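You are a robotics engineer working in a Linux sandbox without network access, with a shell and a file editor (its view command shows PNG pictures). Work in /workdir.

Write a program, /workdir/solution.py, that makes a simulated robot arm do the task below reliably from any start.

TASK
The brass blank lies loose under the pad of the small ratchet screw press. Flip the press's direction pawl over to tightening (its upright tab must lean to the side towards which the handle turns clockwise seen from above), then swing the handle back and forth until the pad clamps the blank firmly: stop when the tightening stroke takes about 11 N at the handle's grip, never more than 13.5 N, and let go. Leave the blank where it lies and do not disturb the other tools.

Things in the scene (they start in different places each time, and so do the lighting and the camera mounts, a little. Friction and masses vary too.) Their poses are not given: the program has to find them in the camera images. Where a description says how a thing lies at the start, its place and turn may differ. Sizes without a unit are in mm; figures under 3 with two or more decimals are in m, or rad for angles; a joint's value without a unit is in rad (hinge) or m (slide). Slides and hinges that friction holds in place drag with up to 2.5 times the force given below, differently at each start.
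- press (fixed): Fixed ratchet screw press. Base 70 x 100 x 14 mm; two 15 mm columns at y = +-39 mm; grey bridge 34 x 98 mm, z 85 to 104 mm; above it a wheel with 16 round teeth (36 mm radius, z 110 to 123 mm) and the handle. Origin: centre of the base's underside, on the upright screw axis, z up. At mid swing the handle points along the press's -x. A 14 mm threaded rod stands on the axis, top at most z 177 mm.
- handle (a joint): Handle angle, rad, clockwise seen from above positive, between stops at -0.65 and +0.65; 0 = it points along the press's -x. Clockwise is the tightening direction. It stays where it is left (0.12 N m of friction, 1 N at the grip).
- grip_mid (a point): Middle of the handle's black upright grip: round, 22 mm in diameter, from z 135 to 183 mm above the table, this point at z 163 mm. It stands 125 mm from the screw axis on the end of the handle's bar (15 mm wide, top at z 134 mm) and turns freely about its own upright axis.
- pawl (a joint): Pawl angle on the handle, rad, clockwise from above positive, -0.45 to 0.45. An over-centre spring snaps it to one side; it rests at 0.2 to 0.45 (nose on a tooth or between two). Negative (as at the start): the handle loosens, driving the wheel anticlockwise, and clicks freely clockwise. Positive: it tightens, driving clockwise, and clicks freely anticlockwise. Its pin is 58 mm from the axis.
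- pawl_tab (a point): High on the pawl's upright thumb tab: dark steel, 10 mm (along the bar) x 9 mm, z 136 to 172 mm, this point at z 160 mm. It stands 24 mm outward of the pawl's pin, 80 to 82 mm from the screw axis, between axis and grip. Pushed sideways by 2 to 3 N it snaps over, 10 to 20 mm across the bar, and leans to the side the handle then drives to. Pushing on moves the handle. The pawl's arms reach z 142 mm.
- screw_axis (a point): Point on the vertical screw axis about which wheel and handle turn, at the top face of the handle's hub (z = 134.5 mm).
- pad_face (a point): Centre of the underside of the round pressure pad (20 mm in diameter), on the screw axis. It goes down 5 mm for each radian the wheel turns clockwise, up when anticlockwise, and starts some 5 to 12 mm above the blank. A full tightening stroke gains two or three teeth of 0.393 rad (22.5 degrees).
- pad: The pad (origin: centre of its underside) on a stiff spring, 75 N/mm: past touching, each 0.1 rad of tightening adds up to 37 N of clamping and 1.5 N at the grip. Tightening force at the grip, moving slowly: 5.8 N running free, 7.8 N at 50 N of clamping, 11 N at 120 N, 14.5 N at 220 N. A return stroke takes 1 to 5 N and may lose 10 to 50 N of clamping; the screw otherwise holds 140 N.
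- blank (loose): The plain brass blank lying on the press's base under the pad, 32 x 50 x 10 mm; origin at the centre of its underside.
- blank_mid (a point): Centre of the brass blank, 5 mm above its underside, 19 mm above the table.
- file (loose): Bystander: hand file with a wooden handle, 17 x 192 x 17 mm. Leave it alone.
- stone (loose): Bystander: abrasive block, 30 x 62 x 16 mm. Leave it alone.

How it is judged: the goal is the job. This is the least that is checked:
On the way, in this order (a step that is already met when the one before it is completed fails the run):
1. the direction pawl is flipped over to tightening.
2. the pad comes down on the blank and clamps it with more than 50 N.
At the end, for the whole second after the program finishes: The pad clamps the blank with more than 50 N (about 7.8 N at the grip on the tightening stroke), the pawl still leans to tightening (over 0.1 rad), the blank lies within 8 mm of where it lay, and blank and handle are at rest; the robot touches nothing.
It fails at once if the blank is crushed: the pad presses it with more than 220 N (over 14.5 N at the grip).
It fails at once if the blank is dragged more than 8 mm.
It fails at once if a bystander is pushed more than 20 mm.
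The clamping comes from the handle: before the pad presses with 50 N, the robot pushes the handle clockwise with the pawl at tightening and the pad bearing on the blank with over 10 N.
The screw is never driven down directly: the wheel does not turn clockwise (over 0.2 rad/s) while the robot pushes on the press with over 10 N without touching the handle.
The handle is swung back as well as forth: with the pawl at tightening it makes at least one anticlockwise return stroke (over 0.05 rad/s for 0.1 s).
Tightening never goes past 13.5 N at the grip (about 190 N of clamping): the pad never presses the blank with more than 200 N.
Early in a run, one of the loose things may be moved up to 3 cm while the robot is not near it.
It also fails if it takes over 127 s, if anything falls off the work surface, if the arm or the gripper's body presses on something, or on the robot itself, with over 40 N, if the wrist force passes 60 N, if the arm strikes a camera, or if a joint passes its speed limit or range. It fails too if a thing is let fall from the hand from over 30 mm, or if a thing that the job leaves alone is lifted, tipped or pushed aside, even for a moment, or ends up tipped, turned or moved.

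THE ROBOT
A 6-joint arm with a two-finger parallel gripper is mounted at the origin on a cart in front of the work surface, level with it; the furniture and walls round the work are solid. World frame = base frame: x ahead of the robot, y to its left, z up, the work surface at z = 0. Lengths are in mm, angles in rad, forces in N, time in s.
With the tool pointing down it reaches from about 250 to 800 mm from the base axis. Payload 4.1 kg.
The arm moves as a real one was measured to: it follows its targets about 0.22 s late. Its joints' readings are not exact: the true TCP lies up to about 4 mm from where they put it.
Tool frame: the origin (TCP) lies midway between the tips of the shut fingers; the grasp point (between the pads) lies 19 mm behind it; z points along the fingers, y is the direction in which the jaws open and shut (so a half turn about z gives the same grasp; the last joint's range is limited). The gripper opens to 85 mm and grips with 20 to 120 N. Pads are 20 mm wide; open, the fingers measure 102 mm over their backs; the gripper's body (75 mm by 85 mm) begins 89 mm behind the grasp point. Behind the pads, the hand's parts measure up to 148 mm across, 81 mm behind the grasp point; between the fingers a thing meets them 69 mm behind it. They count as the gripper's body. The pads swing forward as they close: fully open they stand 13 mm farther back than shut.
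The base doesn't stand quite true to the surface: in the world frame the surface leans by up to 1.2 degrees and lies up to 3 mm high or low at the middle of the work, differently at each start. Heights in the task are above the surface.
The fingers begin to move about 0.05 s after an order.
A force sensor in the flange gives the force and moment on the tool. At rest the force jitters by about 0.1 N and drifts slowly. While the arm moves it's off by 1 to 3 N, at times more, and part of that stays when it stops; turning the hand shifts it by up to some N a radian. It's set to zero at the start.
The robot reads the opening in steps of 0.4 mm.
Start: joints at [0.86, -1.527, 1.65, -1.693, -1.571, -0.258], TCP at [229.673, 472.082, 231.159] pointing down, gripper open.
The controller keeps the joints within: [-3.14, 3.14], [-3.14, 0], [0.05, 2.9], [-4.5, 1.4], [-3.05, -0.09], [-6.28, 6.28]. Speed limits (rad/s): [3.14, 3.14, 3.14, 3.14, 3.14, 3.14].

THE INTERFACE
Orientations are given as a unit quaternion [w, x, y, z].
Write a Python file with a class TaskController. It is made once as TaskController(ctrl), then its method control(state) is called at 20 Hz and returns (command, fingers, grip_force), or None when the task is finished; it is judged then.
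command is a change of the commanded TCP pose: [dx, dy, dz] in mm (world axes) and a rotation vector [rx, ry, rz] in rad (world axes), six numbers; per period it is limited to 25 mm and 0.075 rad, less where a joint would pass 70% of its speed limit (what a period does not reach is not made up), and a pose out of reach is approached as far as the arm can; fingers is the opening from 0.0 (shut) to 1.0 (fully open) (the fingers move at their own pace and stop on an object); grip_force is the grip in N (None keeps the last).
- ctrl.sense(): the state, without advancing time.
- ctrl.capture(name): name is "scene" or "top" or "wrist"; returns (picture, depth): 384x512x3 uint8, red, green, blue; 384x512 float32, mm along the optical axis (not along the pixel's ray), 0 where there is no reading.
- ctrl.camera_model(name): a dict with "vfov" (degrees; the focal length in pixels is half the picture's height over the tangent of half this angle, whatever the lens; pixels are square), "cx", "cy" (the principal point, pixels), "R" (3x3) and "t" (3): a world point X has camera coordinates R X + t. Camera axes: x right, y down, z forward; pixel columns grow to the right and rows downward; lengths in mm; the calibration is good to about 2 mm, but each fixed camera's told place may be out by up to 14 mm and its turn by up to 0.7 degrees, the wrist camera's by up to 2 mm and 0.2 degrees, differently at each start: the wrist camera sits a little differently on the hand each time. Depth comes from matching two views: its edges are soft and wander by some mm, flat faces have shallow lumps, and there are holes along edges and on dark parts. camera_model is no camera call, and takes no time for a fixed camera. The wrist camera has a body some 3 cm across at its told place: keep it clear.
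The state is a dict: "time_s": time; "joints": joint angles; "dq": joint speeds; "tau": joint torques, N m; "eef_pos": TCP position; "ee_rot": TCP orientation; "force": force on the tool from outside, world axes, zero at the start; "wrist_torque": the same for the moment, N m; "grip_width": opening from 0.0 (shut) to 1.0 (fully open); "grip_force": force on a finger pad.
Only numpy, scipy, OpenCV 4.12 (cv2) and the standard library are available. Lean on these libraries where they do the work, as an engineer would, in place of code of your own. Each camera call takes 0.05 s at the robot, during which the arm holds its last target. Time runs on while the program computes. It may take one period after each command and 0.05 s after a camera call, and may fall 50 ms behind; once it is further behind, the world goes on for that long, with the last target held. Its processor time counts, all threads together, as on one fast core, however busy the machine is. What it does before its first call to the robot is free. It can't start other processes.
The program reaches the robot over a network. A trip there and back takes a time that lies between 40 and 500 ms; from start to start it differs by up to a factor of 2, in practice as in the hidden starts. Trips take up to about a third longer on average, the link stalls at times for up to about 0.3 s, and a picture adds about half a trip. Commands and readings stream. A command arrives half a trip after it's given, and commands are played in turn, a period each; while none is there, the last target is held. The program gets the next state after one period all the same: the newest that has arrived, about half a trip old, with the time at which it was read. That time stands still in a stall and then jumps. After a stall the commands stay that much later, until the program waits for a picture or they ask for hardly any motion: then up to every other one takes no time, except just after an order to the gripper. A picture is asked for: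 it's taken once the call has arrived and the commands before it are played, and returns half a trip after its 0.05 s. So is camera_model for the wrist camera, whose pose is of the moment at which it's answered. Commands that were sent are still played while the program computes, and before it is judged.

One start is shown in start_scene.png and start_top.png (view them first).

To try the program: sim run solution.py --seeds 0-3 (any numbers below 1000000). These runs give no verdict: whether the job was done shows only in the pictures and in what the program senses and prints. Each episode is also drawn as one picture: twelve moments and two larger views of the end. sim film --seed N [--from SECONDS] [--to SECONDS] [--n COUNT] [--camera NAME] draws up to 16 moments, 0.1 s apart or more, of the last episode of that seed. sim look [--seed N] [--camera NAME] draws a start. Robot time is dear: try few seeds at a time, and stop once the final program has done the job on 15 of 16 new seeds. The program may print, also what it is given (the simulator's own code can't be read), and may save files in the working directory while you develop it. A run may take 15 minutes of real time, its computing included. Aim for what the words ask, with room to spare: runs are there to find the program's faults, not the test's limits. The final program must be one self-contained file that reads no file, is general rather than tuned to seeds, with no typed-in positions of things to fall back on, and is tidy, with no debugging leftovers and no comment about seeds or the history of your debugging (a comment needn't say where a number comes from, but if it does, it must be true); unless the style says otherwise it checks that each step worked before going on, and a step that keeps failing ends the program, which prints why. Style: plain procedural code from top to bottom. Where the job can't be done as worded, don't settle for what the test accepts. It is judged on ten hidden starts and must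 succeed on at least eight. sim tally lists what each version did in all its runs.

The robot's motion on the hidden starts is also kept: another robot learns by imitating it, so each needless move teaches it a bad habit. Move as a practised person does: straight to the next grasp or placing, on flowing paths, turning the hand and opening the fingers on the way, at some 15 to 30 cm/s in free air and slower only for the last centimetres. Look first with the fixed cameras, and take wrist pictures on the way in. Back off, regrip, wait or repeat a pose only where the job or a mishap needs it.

View /workdir/start_scene.png

View /workdir/start_top.png

```bash
cd /workdir; ls -la; sim --help; sim run --help; sim look --help; sim film --help; python3 -c "import numpy, scipy, cv2; print(numpy.__version__, scipy.__version__)"; nproc; python3 -c "import matplotlib"
```

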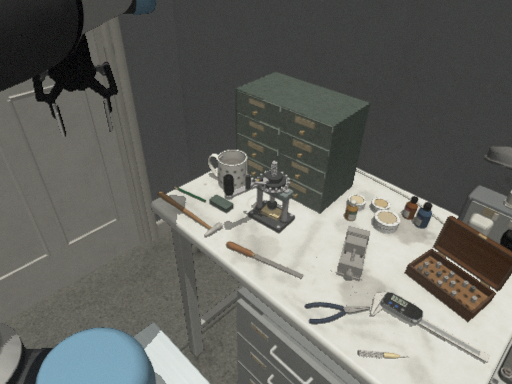

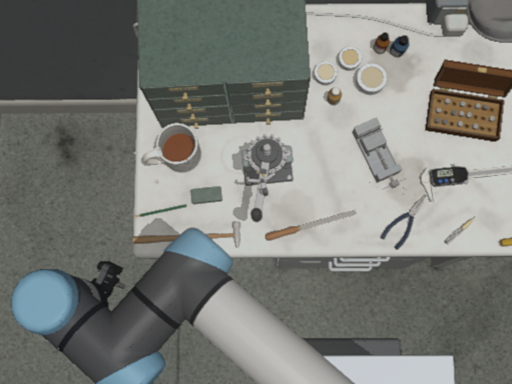

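```text
total 564
drwxr-xr-x  3 agent agent   4096 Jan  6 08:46 .
drwxr-xr-x 23 root  root    4096 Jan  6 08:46 ..
drwxr-xr-x  2 agent agent   4096 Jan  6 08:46 pics
-rw-r--r--  1 agent agent 317325 Jan  1  1970 start_scene.png
-rw-r--r--  1 agent agent 243396 Jan  1  1970 start_top.png
usage: sim [-h] {run,look,film,tally} ...

positional arguments:
  {run,look,film,tally}

options:
  -h, --help            show this help message and exit
usage: sim run [-h] [--seeds SEEDS] [--film] program

positional arguments:
  program

options:
  -h, --help     show this help message and exit
  --seeds SEEDS
  --film
usage: sim look [-h] [--seed SEED] [--camera CAMERA]

options:
  -h, --help       show this help message and exit
  --seed SEED
  --camera CAMERA
usage: sim film [-h] [--seed SEED] [--from START] [--to STOP] [--n N]
                [--camera CAMERA]

options:
  -h, --help       show this help message and exit
  --seed SEED
  --from START
  --to STOP
  --n N
  --camera CAMERA
2.3.5 1.16.1
4
Traceback (most recent call last):
  File "<string>", line 1, in <module>
    import matplotlib
ModuleNotFoundError: No module named 'matplotlib'
```

```bash
cd /workdir; mkdir -p dev data; cat > dev/grab.py <<'E'
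import numpy as np, time, pickle, os
class TaskController:
    def __init__(s, ctrl):
        s.c=ctrl
    def control(s, st):
        d={'state':st}
        for n in ('scene','top','wrist'):
            d[n]=s.c.capture(n); d[n+'_m']=s.c.camera_model(n)
            print(n, s.c.sense()['time_s'], d[n+'_m'])
        print(st)
        k=len(os.listdir('/workdir/data'))
        pickle.dump(d,open('/workdir/data/g%03d_%d.pkl'%(k,os.getpid()),'wb'))
        return None
E
sim run dev/grab.py --seeds 0-5; ls data pics; sim look --seed 1 --camera top
```

```text
seed 0: ran (2.73 s)
  peaks (forces smoothed over 0.04 s; joint_speed as a share of its limit): {'wrist_N': 0.02, 'joint_speed': 0.0}
  printed:
    scene 0.2667 {'vfov': 53.072304248117796, 'cx': 252.76322622245178, 'cy': 191.2782029879922, 'R': array([[ 0.70532881, -0.70768733, -0.0411085 ],
           [-0.44819858, -0.40027406, -0.7993114 ],
           [ 0.54920789,  0.58220213, -0.59950928]]), 't': array([-176.55222958,  374.70757697,  553.38495177])}
    top 0.7083 {'vfov': 30.592442369040928, 'cx': 262.2674467036042, 'cy': 192.49745435769307, 'R': array([[-0.00309823, -0.99995105, -0.00939705],
           [-0.98412248,  0.00471657, -0.17742802],
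           [ 0.17746366,  0.00869814, -0.98408891]]), 't': array([ 224.09500303,  490.52656628, 1349.31919978])}
    wrist 1.325 {'vfov': 54.37428674967191, 'cx': 251.85600380027938, 'cy': 187.8225550677385, 'R': array([[ 8.98998205e-01, -4.37951591e-01,  7.94637632e-04],
           [-4.21646177e-01, -8.65034174e-01,  2.71901416e-01],
           [-1.18392269e-01, -2.44773940e-01, -9.62324783e-01]]), 't': array([-14.82554113, 469.20572884, 569.16367879])}
    {'time_s': 0.0, 'joints': array([ 0.859896, -1.527096,  1.649604, -1.6932  , -1.5708  , -0.258108]), 'dq': array([ 7.39496741e-04, -5.41714380e-04, -1.62372651e-03, -3.25272395e-04,
           -6.35580737e-04,  7.47317407e-05]), 'tau': array([-4.83779231e-02, -2.53851615e+01, -2.29262203e+01, -2.52951161e+00,
           -1.91382949e-02,  9.57058111e-03]), 'eef_pos': array([229.67409877, 472.08031209, 231.15471583]), 'ee_rot': array([ 1.72139706e-05,  8.47784812e-01,  5.30340372e-01, -4.92754742e-05]), 'force': array([0., 0., 0.]), 'wrist_torque': array([-3.17251912e-05, -4.46383576e-04,  2.70022067e-04]), 'grip_force': 0.0, 'grip_width': 0.9985362997658079}
seed 1: ran (3.33 s)
  peaks (forces smoothed over 0.04 s; joint_speed as a share of its limit): {'wrist_N': 0.02, 'joint_speed': 0.0}
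  printed:
    scene 0.375 {'vfov': 53.072304248117796, 'cx': 252.76322622245178, 'cy': 191.2782029879922, 'R': array([[ 0.71116637, -0.70284445, -0.01587702],
           [-0.4367073 , -0.42395448, -0.79344145],
           [ 0.55093478,  0.57120248, -0.60843947]]), 't': array([-191.92892886,  393.60752187,  526.4912829 ])}
    top 0.9583 {'vfov': 30.592442369040928, 'cx': 262.2674467036042, 'cy': 192.49745435769307, 'R': array([[-1.88153831e-02, -9.99822973e-01, -5.98777557e-05],
           [-9.90262829e-01,  1.86437354e-02, -1.37956302e-01],
           [ 1.37932997e-01, -2.53640596e-03, -9.90438315e-01]]), 't': array([ 224.54833955,  444.11155268, 1358.47190786])}
    wrist 1.8583 {'vfov': 54.37428674967191, 'cx': 251.85600380027938, 'cy': 187.8225550677385, 'R': array([[ 8.98998167e-01, -4.37951669e-01,  7.94656661e-04],
           [-4.21646264e-01, -8.65034152e-01,  2.71901350e-01],
           [-1.18392245e-01, -2.44773880e-01, -9.62324802e-01]]), 't': array([-14.82648375, 469.20558608, 569.16381047])}
    {'time_s': 0.0, 'joints': array([ 0.859896, -1.527096,  1.649604, -1.6932  , -1.5708  , -0.258096]), 'dq': array([-0.00017025,  0.00030134, -0.001124  , -0.0004833 ,  0.00139298,
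            0.001387  ]), 'tau': array([-4.74874600e-01, -2.46037224e+01, -2.29953955e+01, -2.55893233e+00,
           -1.34354978e-05,  2.24528392e-02]), 'eef_pos': array([229.67409877, 472.08031209, 231.15471583]), 'ee_rot': array([ 1.72142662e-05,  8.47787994e-01,  5.30335286e-01, -4.92753709e-05]), 'force': array([0., 0., 0.]), 'wrist_torque': array([0.00517384, 0.00344903, 0.00194956]), 'grip_force': 0.0, 'grip_width': 0.9985362997658079}
seed 2: ran (3.35 s)
  peaks (forces smoothed over 0.04 s; joint_speed as a share of its limit): {'wrist_N': 0.04, 'joint_speed': 0.0}
  printed:
    scene 0.3583 {'vfov': 53.072304248117796, 'cx': 252.76322622245178, 'cy': 191.2782029879922, 'R': array([[ 0.71472073, -0.69935098, -0.00908189],
           [-0.42374257, -0.42265164, -0.8011291 ],
           [ 0.55643194,  0.57643196, -0.59842267]]), 't': array([-183.97954252,  362.64854297,  550.39629194])}
    top 0.9083 {'vfov': 30.592442369040928, 'cx': 262.2674467036042, 'cy': 192.49745435769307, 'R': array([[-0.03022116, -0.99925488, -0.02400751],
           [-0.9830777 ,  0.03405637, -0.17999557],
           [ 0.18067906,  0.01816157, -0.98337441]]), 't': array([ 227.91565535,  470.5802289 , 1372.14977237])}
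    wrist 1.8083 {'vfov': 54.37428674967191, 'cx': 251.85600380027938, 'cy': 187.8225550677385, 'R': array([[ 8.98998152e-01, -4.37951700e-01,  7.94602646e-04],
           [-4.21646256e-01, -8.65034092e-01,  2.71901552e-01],
           [-1.18392389e-01, -2.44774034e-01, -9.62324745e-01]]), 't': array([-14.82850947, 469.20551957, 569.16442849])}
    {'time_s': 0.0, 'joints': array([ 0.859908, -1.527096,  1.649604, -1.6932  , -1.5708  , -0.258096]), 'dq': array([-0.00052138, -0.00053062,  0.00066658,  0.00011488,  0.00101296,
           -0.00116495]), 'tau': array([ 5.42516917e-02, -2.56250919e+01, -2.29072193e+01, -2.52211703e+00,
           -1.50923866e-02, -1.73080873e-02]), 'eef_pos': array([229.66843379, 472.08306814, 231.15471583]), 'ee_rot': array([ 1.72145619e-05,  8.47784812e-01,  5.30340372e-01, -4.92752676e-05]), 'force': array([0., 0., 0.]), 'wrist_torque': array([-7.94243060e-05,  7.51645839e-04,  5.66811206e-04]), 'grip_force': 0.0, 'grip_width': 0.9985362997658079}
seed 3: ran (2.83 s)
  peaks (forces smoothed over 0.04 s; joint_speed as a share of its limit): {'wrist_N': 0.02, 'joint_speed': 0.0}
  printed:
    scene 0.3083 {'vfov': 53.072304248117796, 'cx': 252.76322622245178, 'cy': 191.2782029879922, 'R': array([[ 0.74256621, -0.66884183,  0.03529907],
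           [-0.37277942, -0.45650571, -0.80786017],
           [ 0.5564449 ,  0.5867309 , -0.58831618]]), 't': array([-190.94061396,  366.70044265,  534.86589129])}
    top 0.725 {'vfov': 30.592442369040928, 'cx': 262.2674467036042, 'cy': 192.49745435769307, 'R': array([[-0.01197222, -0.99990884, -0.00624311],
           [-0.98345711,  0.01290335, -0.18068099],
           [ 0.18074507,  0.00397668, -0.98352194]]), 't': array([ 210.05560493,  464.35931639, 1364.50296234])}
    wrist 1.4083 {'vfov': 54.37428674967191, 'cx': 251.85600380027938, 'cy': 187.8225550677385, 'R': array([[ 8.98998178e-01, -4.37951646e-01,  7.94599933e-04],
           [-4.21646207e-01, -8.65034126e-01,  2.71901523e-01],
           [-1.18392363e-01, -2.44774014e-01, -9.62324753e-01]]), 't': array([-14.82645312, 469.20541091, 569.16372845])}
    {'time_s': 0.0, 'joints': array([ 0.859896, -1.527096,  1.649604, -1.6932  , -1.5708  , -0.258096]), 'dq': array([-0.00042541,  0.00082843,  0.00083969,  0.00055698,  0.00014935,
           -0.00116944]), 'tau': array([ 5.52465767e-01, -2.58452220e+01, -2.28910773e+01, -2.48725235e+00,
            2.60642621e-02, -3.45642068e-03]), 'eef_pos': array([229.67409877, 472.08031209, 231.15471583]), 'ee_rot': array([ 1.72142662e-05,  8.47787994e-01,  5.30335286e-01, -4.92753709e-05]), 'force': array([0., 0., 0.]), 'wrist_torque': array([-0.00407308,  0.00063796,  0.00310501]), 'grip_force': 0.0, 'grip_width': 0.9985362997658079}
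seed 4: ran (3.33 s)
  peaks (forces smoothed over 0.04 s; joint_speed as a share of its limit): {'wrist_N': 0.02, 'joint_speed': 0.0}
  printed:
    scene 0.35 {'vfov': 53.072304248117796, 'cx': 252.76322622245178, 'cy': 191.2782029879922, 'R': array([[ 0.70903322, -0.70515692, -0.00506092],
           [-0.45555358, -0.45255595, -0.76659249],
           [ 0.53827765,  0.54584506, -0.64211396]]), 't': array([-184.56936977,  391.83751088,  562.45239883])}
    top 0.9917 {'vfov': 30.592442369040928, 'cx': 262.2674467036042, 'cy': 192.49745435769307, 'R': array([[-0.03771691, -0.99926959,  0.00614122],
           [-0.98504832,  0.03614493, -0.16844392],
           [ 0.16809892, -0.01240258, -0.98569211]]), 't': array([ 220.91182171,  478.02136408, 1341.9344147 ])}
    wrist 1.8917 {'vfov': 54.37428674967191, 'cx': 251.85600380027938, 'cy': 187.8225550677385, 'R': array([[ 8.98998198e-01, -4.37951606e-01,  7.94558235e-04],
           [-4.21646170e-01, -8.65034173e-01,  2.71901428e-01],
           [-1.18392347e-01, -2.44773916e-01, -9.62324780e-01]]), 't': array([-14.82615399, 469.20562755, 569.16380536])}
    {'time_s': 0.0, 'joints': array([ 0.859896, -1.527096,  1.649604, -1.6932  , -1.5708  , -0.258096]), 'dq': array([ 3.58039659e-06,  2.47715783e-04, -2.31071222e-04, -5.08895101e-04,
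           -6.54904854e-04,  4.60883955e-04]), 'tau': array([-3.29728577e-01, -2.46988148e+01, -2.30104307e+01, -2.55143428e+00,
           -3.67936195e-02, -1.31344117e-02]), 'eef_pos': array([229.67409877, 472.08031209, 231.15471583]), 'ee_rot': array([ 1.72142662e-05,  8.47787994e-01,  5.30335286e-01, -4.92753709e-05]), 'force': array([0., 0., 0.]), 'wrist_torque': array([ 0.00072253, -0.00135138,  0.00632377]), 'grip_force': 0.0, 'grip_width': 0.9985362997658079}
seed 5: ran (2.89 s)
  peaks (forces smoothed over 0.04 s; joint_speed as a share of its limit): {'wrist_N': 0.02, 'joint_speed': 0.0}
  printed:
    scene 0.45 {'vfov': 53.072304248117796, 'cx': 252.76322622245178, 'cy': 191.2782029879922, 'R': array([[ 0.69659606, -0.71707819, -0.02351172],
           [-0.42624043, -0.38726037, -0.81752584],
           [ 0.57712479,  0.57950692, -0.57541177]]), 't': array([-177.26555026,  399.37768198,  510.17992423])}
    top 0.85 {'vfov': 30.592442369040928, 'cx': 262.2674467036042, 'cy': 192.49745435769307, 'R': array([[-0.02501261, -0.99955101, -0.01649709],
           [-0.98215665,  0.02764752, -0.18602131],
           [ 0.18639389,  0.01154985, -0.98240721]]), 't': array([ 218.20899387,  471.21201984, 1360.56110831])}
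    wrist 1.4833 {'vfov': 54.37428674967191, 'cx': 251.85600380027938, 'cy': 187.8225550677385, 'R': array([[ 8.98998155e-01, -4.37951693e-01,  7.94513316e-04],
           [-4.21646251e-01, -8.65034154e-01,  2.71901364e-01],
           [-1.18392382e-01, -2.44773828e-01, -9.62324798e-01]]), 't': array([-14.82790251, 469.20565865, 569.16433774])}
    {'time_s': 0.0, 'joints': array([ 0.859896, -1.527096,  1.649604, -1.6932  , -1.5708  , -0.258108]), 'dq': array([ 0.0003721 ,  0.00147974, -0.00057343, -0.00133706,  0.00074604,
           -0.00031209]), 'tau': array([-7.61413567e-02, -2.56848953e+01, -2.29358133e+01, -2.50145128e+00,
           -5.16412352e-02,  1.11925225e-02]), 'eef_pos': array([229.67409877, 472.08031209, 231.15471583]), 'ee_rot': array([ 1.72139706e-05,  8.47784812e-01,  5.30340372e-01, -4.92754742e-05]), 'force': array([0., 0., 0.]), 'wrist_torque': array([-0.00608594, -0.00214049, -0.00051922]), 'grip_force': 0.0, 'grip_width': 0.9985362997658079}
6 run
data:
g000_872.pkl
g001_871.pkl
g002_876.pkl
g003_875.pkl
g004_918.pkl
g005_915.pkl

pics:
picture: /workdir/pics/look_1.png
```

```bash
cd /workdir; cat > dev/v.py <<'E'
import pickle,glob,numpy as np,cv2
fs=sorted(glob.glob('data/g*'))
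D=[pickle.load(open(f,'rb')) for f in fs]
for n in('top','scene'):
    ims=[d[n][0][:,:,::-1] for d in D]
    cv2.imwrite(f'pics/all_{n}.png',np.vstack([np.hstack(ims[:3]),np.hstack(ims[3:6])]))
def cloud(dep,m):
    f=192/np.tan(np.radians(m['vfov'])/2)
    v,u=np.mgrid[:384,:512]
    P=np.stack([(u-m['cx'])/f*dep,(v-m['cy'])/f*dep,dep],-1)
    return (P-m['t'])@m['R']
rows=[]
for d in D[:3]:
  r=[]
  for n in('top','scene'):
    P=cloud(d[n][1],d[n+'_m'])
    z=cv2.applyColorMap(np.clip((P[...,2]+20)/220*255,0,255).astype('u1'),cv2.COLORMAP_TURBO);z[d[n][1]==0]=0
    sl=np.s_[100:260,190:350]
    r+= [cv2.resize(a[sl],None,fx=2.5,fy=2.5,interpolation=cv2.INTER_NEAREST) for a in(d[n][0][:,:,::-1],z)]
    print(n,-d[n+'_m']['R'].T@d[n+'_m']['t'])
  rows.append(np.hstack(r))
cv2.imwrite('pics/z.png',np.vstack(rows))
m=D[0]['wrist_m'];s=D[0]['state']
from scipy.spatial.transform import Rotation as Ro
R=Ro.from_quat(s['ee_rot'],scalar_first=True).as_matrix()
print(R, R.T@(-m['R'].T@m['t']-s['eef_pos']), R.T@m['R'].T)
cv2.imwrite('pics/w.png',D[0]['wrist'][0][:,:,::-1])
E
python3 dev/v.py
```

View /workdir/pics/all_top.png

View /workdir/pics/all_scene.png

View /workdir/pics/z.png

View /workdir/pics/w.png

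```text
top [ 212.56511371  198.61846972 1427.23090005]
scene [ -19.13897052 -274.13056936  617.65296495]
top [ 243.97739706  210.03386479 1416.98905813]
scene [ -11.45260267 -297.13995117  624.00965551]
top [ 221.58607164  186.79917852 1439.51101954]
scene [ -21.09445815 -292.65828579  618.22703561]
[[ 4.37488965e-01  8.99223777e-01 -6.52914701e-05]
 [ 8.99223774e-01 -4.37488969e-01 -8.14530322e-05]
 [-1.01808801e-04 -2.30768394e-05 -9.99999995e-01]] [  81.27214826   14.80184111 -189.00836089] [[-5.14829834e-04 -9.62352495e-01 -2.71803992e-01]
 [ 9.99999533e-01 -7.17681297e-04  6.46910268e-04]
 [-8.17624352e-04 -2.71803532e-01  9.62352416e-01]]
```

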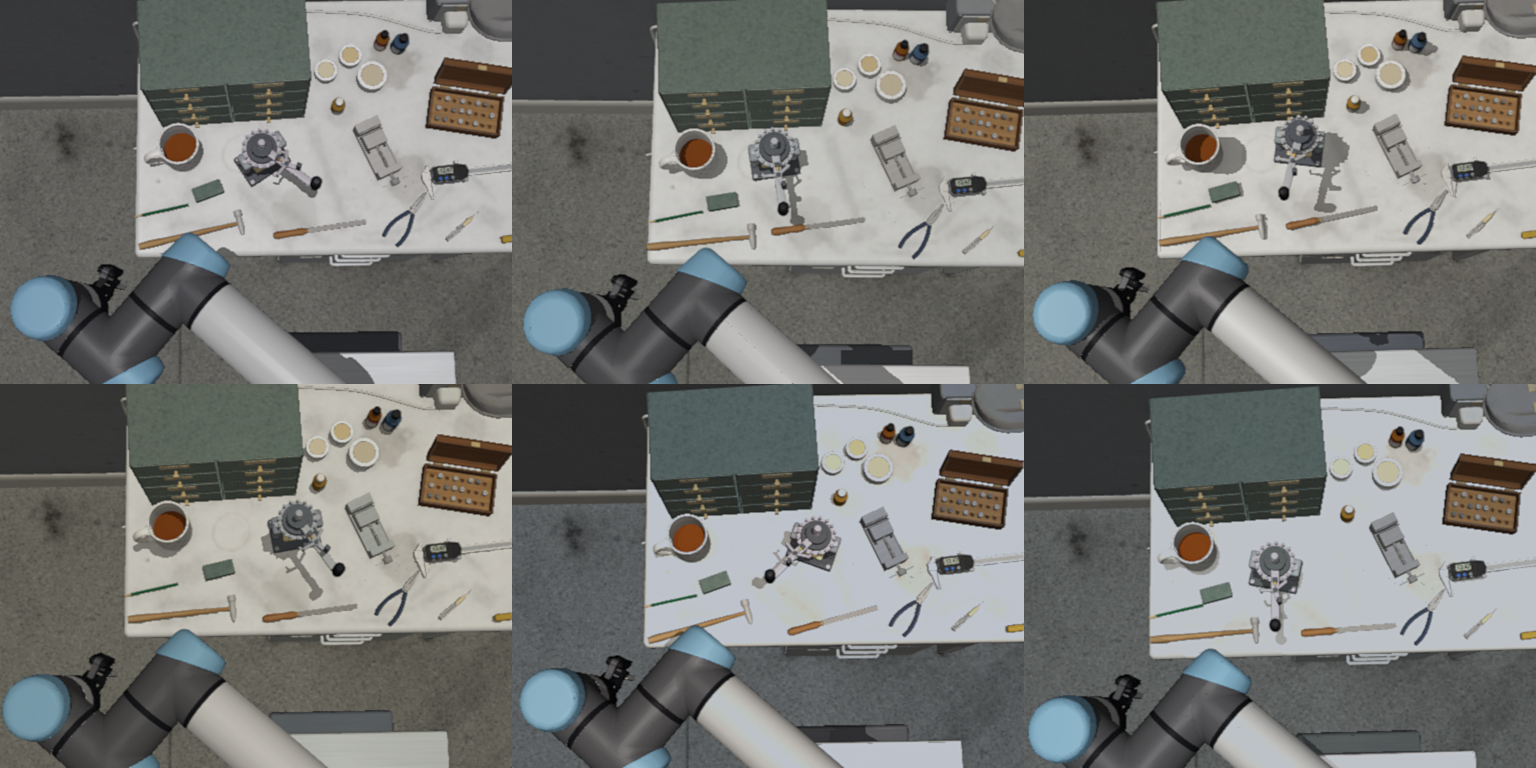

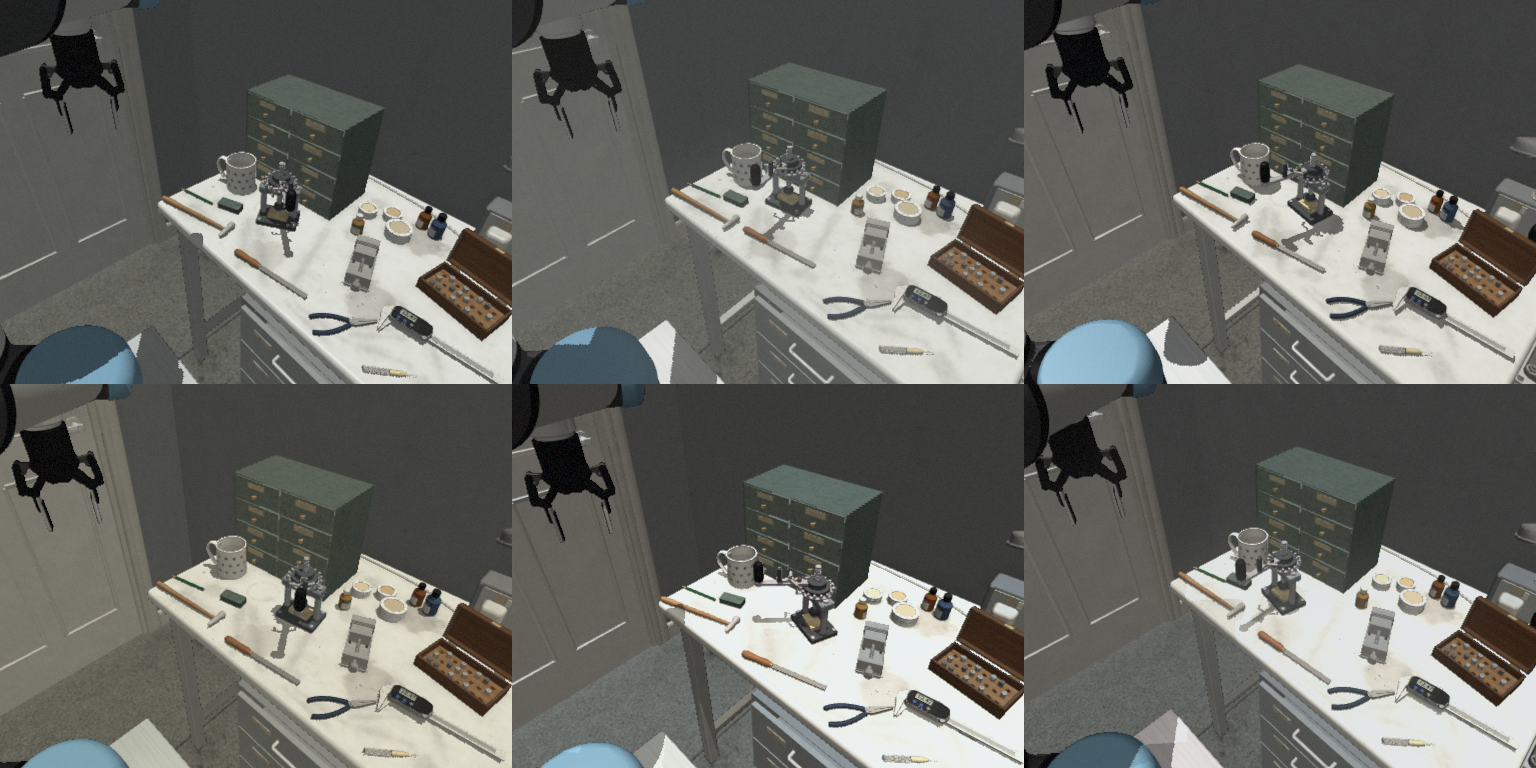

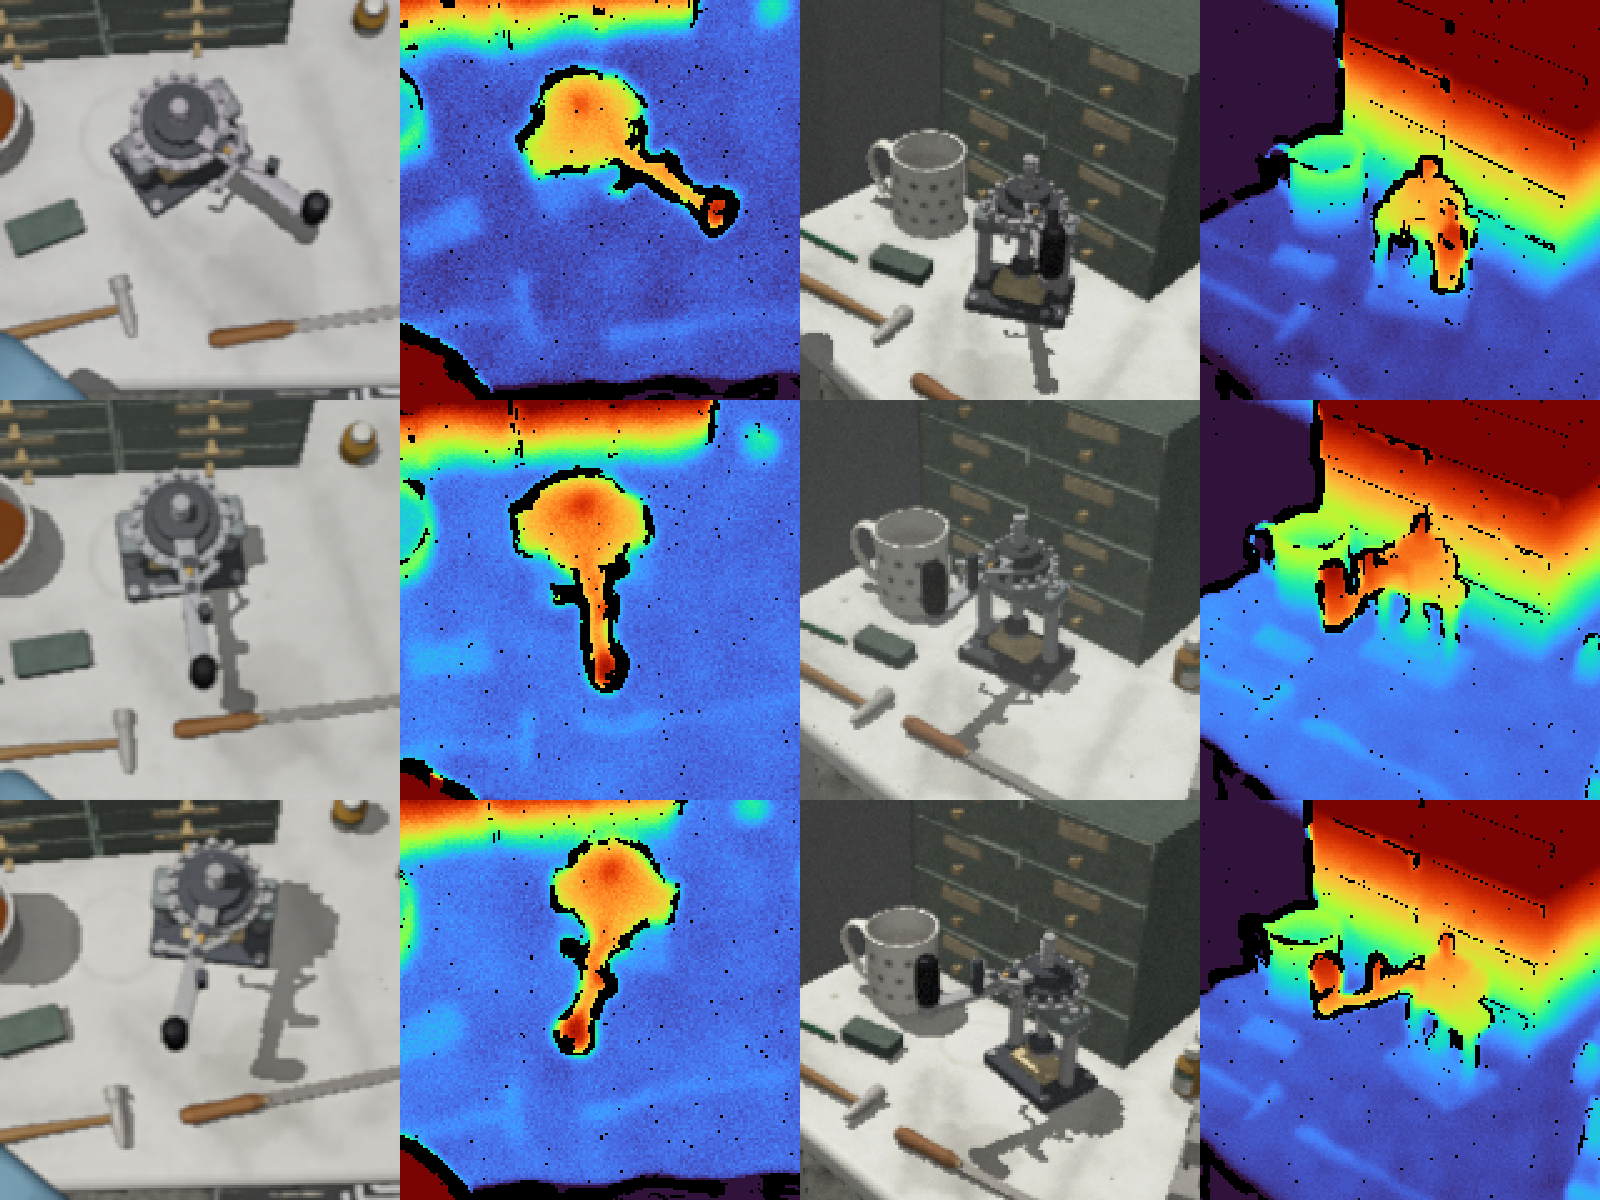

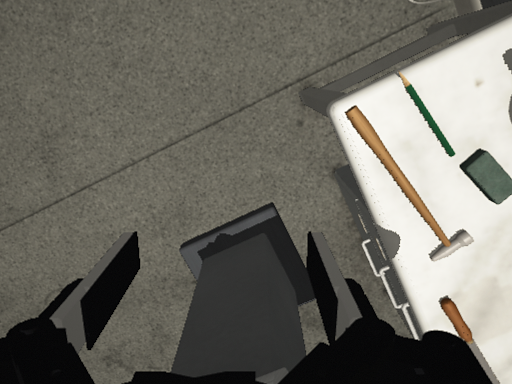

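```bash
cd /workdir; cat > dev/common.py <<'E'
import numpy as np, cv2
from scipy.spatial.transform import Rotation
def cloud(depth, model):
    focal = depth.shape[0] / 2 / np.tan(np.radians(model["vfov"]) / 2)
    v, u = np.indices(depth.shape)
    rays = np.dstack([(u - model["cx"]) / focal, (v - model["cy"]) / focal, np.ones(depth.shape)])
    return (rays * depth[..., None] - model["t"]) @ model["R"]
def fit_surface(points):
    near = points[np.abs(points[:, 2]) < 40][::7]
    design = np.c_[near[:, :2], np.ones(len(near))]
    plane = np.array([0, 0, np.median(near[:, 2])])
    for band in (15, 8, 5, 4):
        on = np.abs(near[:, 2] - design @ plane) < band
        plane = np.linalg.lstsq(design[on], near[on, 2], rcond=None)[0]
    return plane
def unit(a): return np.array([np.cos(a), np.sin(a)])
def coarse(depth, model):
    pts = cloud(depth, model)[depth > 0]
    plane = fit_surface(pts)
    h = pts[:, 2] - pts[:, :2] @ plane[:2] - plane[2]
    cell=3.
    edges = [np.arange(200, 900, cell), np.arange(-600, 600, cell)]
    def grid(m): 
        g=(np.histogram2d(pts[m,0],pts[m,1],edges)[0]>0).astype(np.float32); return g
    head=grid((h>105)&(h<185)); tall=grid(h>200)
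    r=np.hypot(*(np.indices((45,45))-22))*cell
    k=(r<34)/np.sum(r<34)-((r>44)&(r<62))/np.sum((r>44)&(r<62))
    sc=cv2.filter2D(head,-1,k.astype(np.float32))
    i,j=np.unravel_index(sc.argmax(),sc.shape)
    axis=np.array([edges[0][i],edges[1][j]])+cell/2
    rel=pts[(h>110)&(h<195),:2]-axis
    d=np.hypot(*rel.T); rel=rel[(d>60)&(d<140)]
    angs=np.arange(0,2*np.pi,.02)
    U=unit(angs); al=rel@U; ac=rel@unit(angs+np.pi/2)
    on=(al>0)&(np.abs(ac)<9)
    s=np.array([len(np.unique((al[on[:,q],q]//5))) for q in range(len(angs))])+on.sum(0)/50
    b=s.argmax()
    m=rel[(al[:,b]>0)&(np.abs(ac[:,b])<16)].mean(0)
    return axis,np.arctan2(m[1],m[0])%(2*np.pi),plane,sc.max(),s.max(),np.sort(sc[np.hypot(*(np.indices(sc.shape)-np.array([i,j])[:,None,None]))>15])[-1]
E
cat > dev/t1.py <<'E'
import sys;sys.path.insert(0,'dev')
from common import *
import pickle,glob,time
for f in sorted(glob.glob('data/g*')):
    d=pickle.load(open(f,'rb'));t=time.time();print(coarse(d['top'][1],d['top_m']),time.time()-t)
P=cloud(d['top'][1],d['top_m']);print(P[30,220],P[100,220],P[125,220])
E
python3 dev/t1.py
cat dev/common.py > dev/e1.py; cat >> dev/e1.py <<'E'
import pickle,os
def down(yaw): return Rotation.from_euler('z',yaw)*Rotation.from_euler('x',np.pi)
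def run(c,L):
    st=c.sense(); pos=st['eef_pos'].copy(); rot=Rotation.from_quat(st['ee_rot'],scalar_first=True)
    L['top']=c.capture('top');L['top_m']=c.camera_model('top')
    axis,a,plane,*_=coarse(L['top'][1],L['top_m']); L['coarse']=(axis,a,plane)
    def go(p,r,T):
        nonlocal pos,rot
        n=int(T*20); s=np.linspace(0,1,n+1); s=s*s*(3-2*s); dr=(r*rot.inv()).as_rotvec(); dp=p-pos
        for ds in np.diff(s): yield np.r_[dp*ds,dr*ds]
        pos=p;rot=r
    def wait(n):
        for _ in range(n): yield np.zeros(6)
    yield from go(np.r_[axis+90*unit(a),220],down(a-np.pi),2.2)
    yield from wait(6)
    L['wrist']=c.capture('wrist');L['wrist_m']=c.camera_model('wrist');L['wstate']=c.sense()
    yield from go(np.r_[axis+125*unit(a),220],down(a-np.pi),.6)
    yield from wait(10)
    for v in (40,130,20,130,60,130):
        sg=-1 if v<100 else 1
        n=int(110/v*20); s=np.clip(np.minimum(np.arange(n+6)+1,n+6-np.arange(n+6))/6,0,1); s=s/s.sum()*.88*sg
        for da in s:
            d=125*(unit(a+da)-unit(a)); a+=da
            yield np.r_[d,0,0,0,0]
        yield from wait(12)
class TaskController:
    def __init__(s,c): s.L={'log':[]}; s.g=run(c,s.L)
    def control(s,st):
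        cmd=next(s.g,None)
        if cmd is None:
            pickle.dump(s.L,open('/workdir/data/e1_%d.pkl'%int(s.L['coarse'][0][1]*100+s.L['coarse'][0][0]),'wb')); return None
        s.L['log'].append((st,cmd))
        return cmd,0.55,20
E
sim run dev/e1.py --seeds 0-2; ls data pics
```

```text
(array([540.5, 199.5]), np.float64(4.02367398143269), array([ 1.70276799e-02, -4.96550094e-03, -6.52631545e+00]), np.float32(0.91091144), np.float64(18.740000000000002), np.float32(0.17993829)) 0.03526806831359863
(array([561.5, 220.5]), np.float64(3.272251860867931), array([-1.34364298e-03,  1.20437529e-02,  8.70735053e+00]), np.float32(0.91889983), np.float64(19.16), np.float32(0.18262528)) 0.02588653564453125
(array([573.5, 184.5]), np.float64(2.901107486774323), array([0.00703206, 0.01711547, 3.42047889]), np.float32(0.8753995), np.float64(19.259999999999998), np.float32(0.21713872)) 0.02517390251159668
(array([543.5, 145.5]), np.float64(3.7485516172311986), array([-0.01635675,  0.00880287, -0.47661465]), np.float32(0.9060821), np.float64(20.02), np.float32(0.21472405)) 0.023433446884155273
(array([543.5, 124.5]), np.float64(2.329547385263819), array([-2.13999638e-03,  1.57026732e-02, -1.56521621e+01]), np.float32(0.85359484), np.float64(20.14), np.float32(0.15083516)) 0.022937774658203125
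(array([504.5, 226.5]), np.float64(3.1358383916861805), array([-1.53514594e-02, -5.67057107e-04, -4.97615629e+00]), np.float32(0.9187909), np.float64(18.04), np.float32(0.22291213)) 0.024692058563232422
[745.02495583 268.70958792 233.70157702] [619.172591   272.48227766 228.06794833] [618.76563659 281.11919201  65.94670773]
seed 0: ran (24.07 s)
  peaks (forces smoothed over 0.04 s; joint_speed as a share of its limit): {'wrist_N': 0.69, 'joint_speed': 0.16}
seed 1: ran (24.34 s)
  peaks (forces smoothed over 0.04 s; joint_speed as a share of its limit): {'wrist_N': 0.58, 'joint_speed': 0.22}
seed 2: ran (24.33 s)
  peaks (forces smoothed over 0.04 s; joint_speed as a share of its limit): {'wrist_N': 0.48, 'joint_speed': 0.16}
seed 0 drawn, picture: /workdir/pics/film_9_0.png
seed 1 drawn, picture: /workdir/pics/film_9_1.png
seed 2 drawn, picture: /workdir/pics/film_9_2.png
3 run
data:
e1_14793.pkl
e1_19023.pkl
e1_22611.pkl
g000_872.pkl
g001_871.pkl
g002_876.pkl
g003_875.pkl
g004_918.pkl
g005_915.pkl

pics:
all_scene.png
all_top.png
film_9_0.png
film_9_1.png
film_9_2.png
look_1.png
w.png
z.png
```

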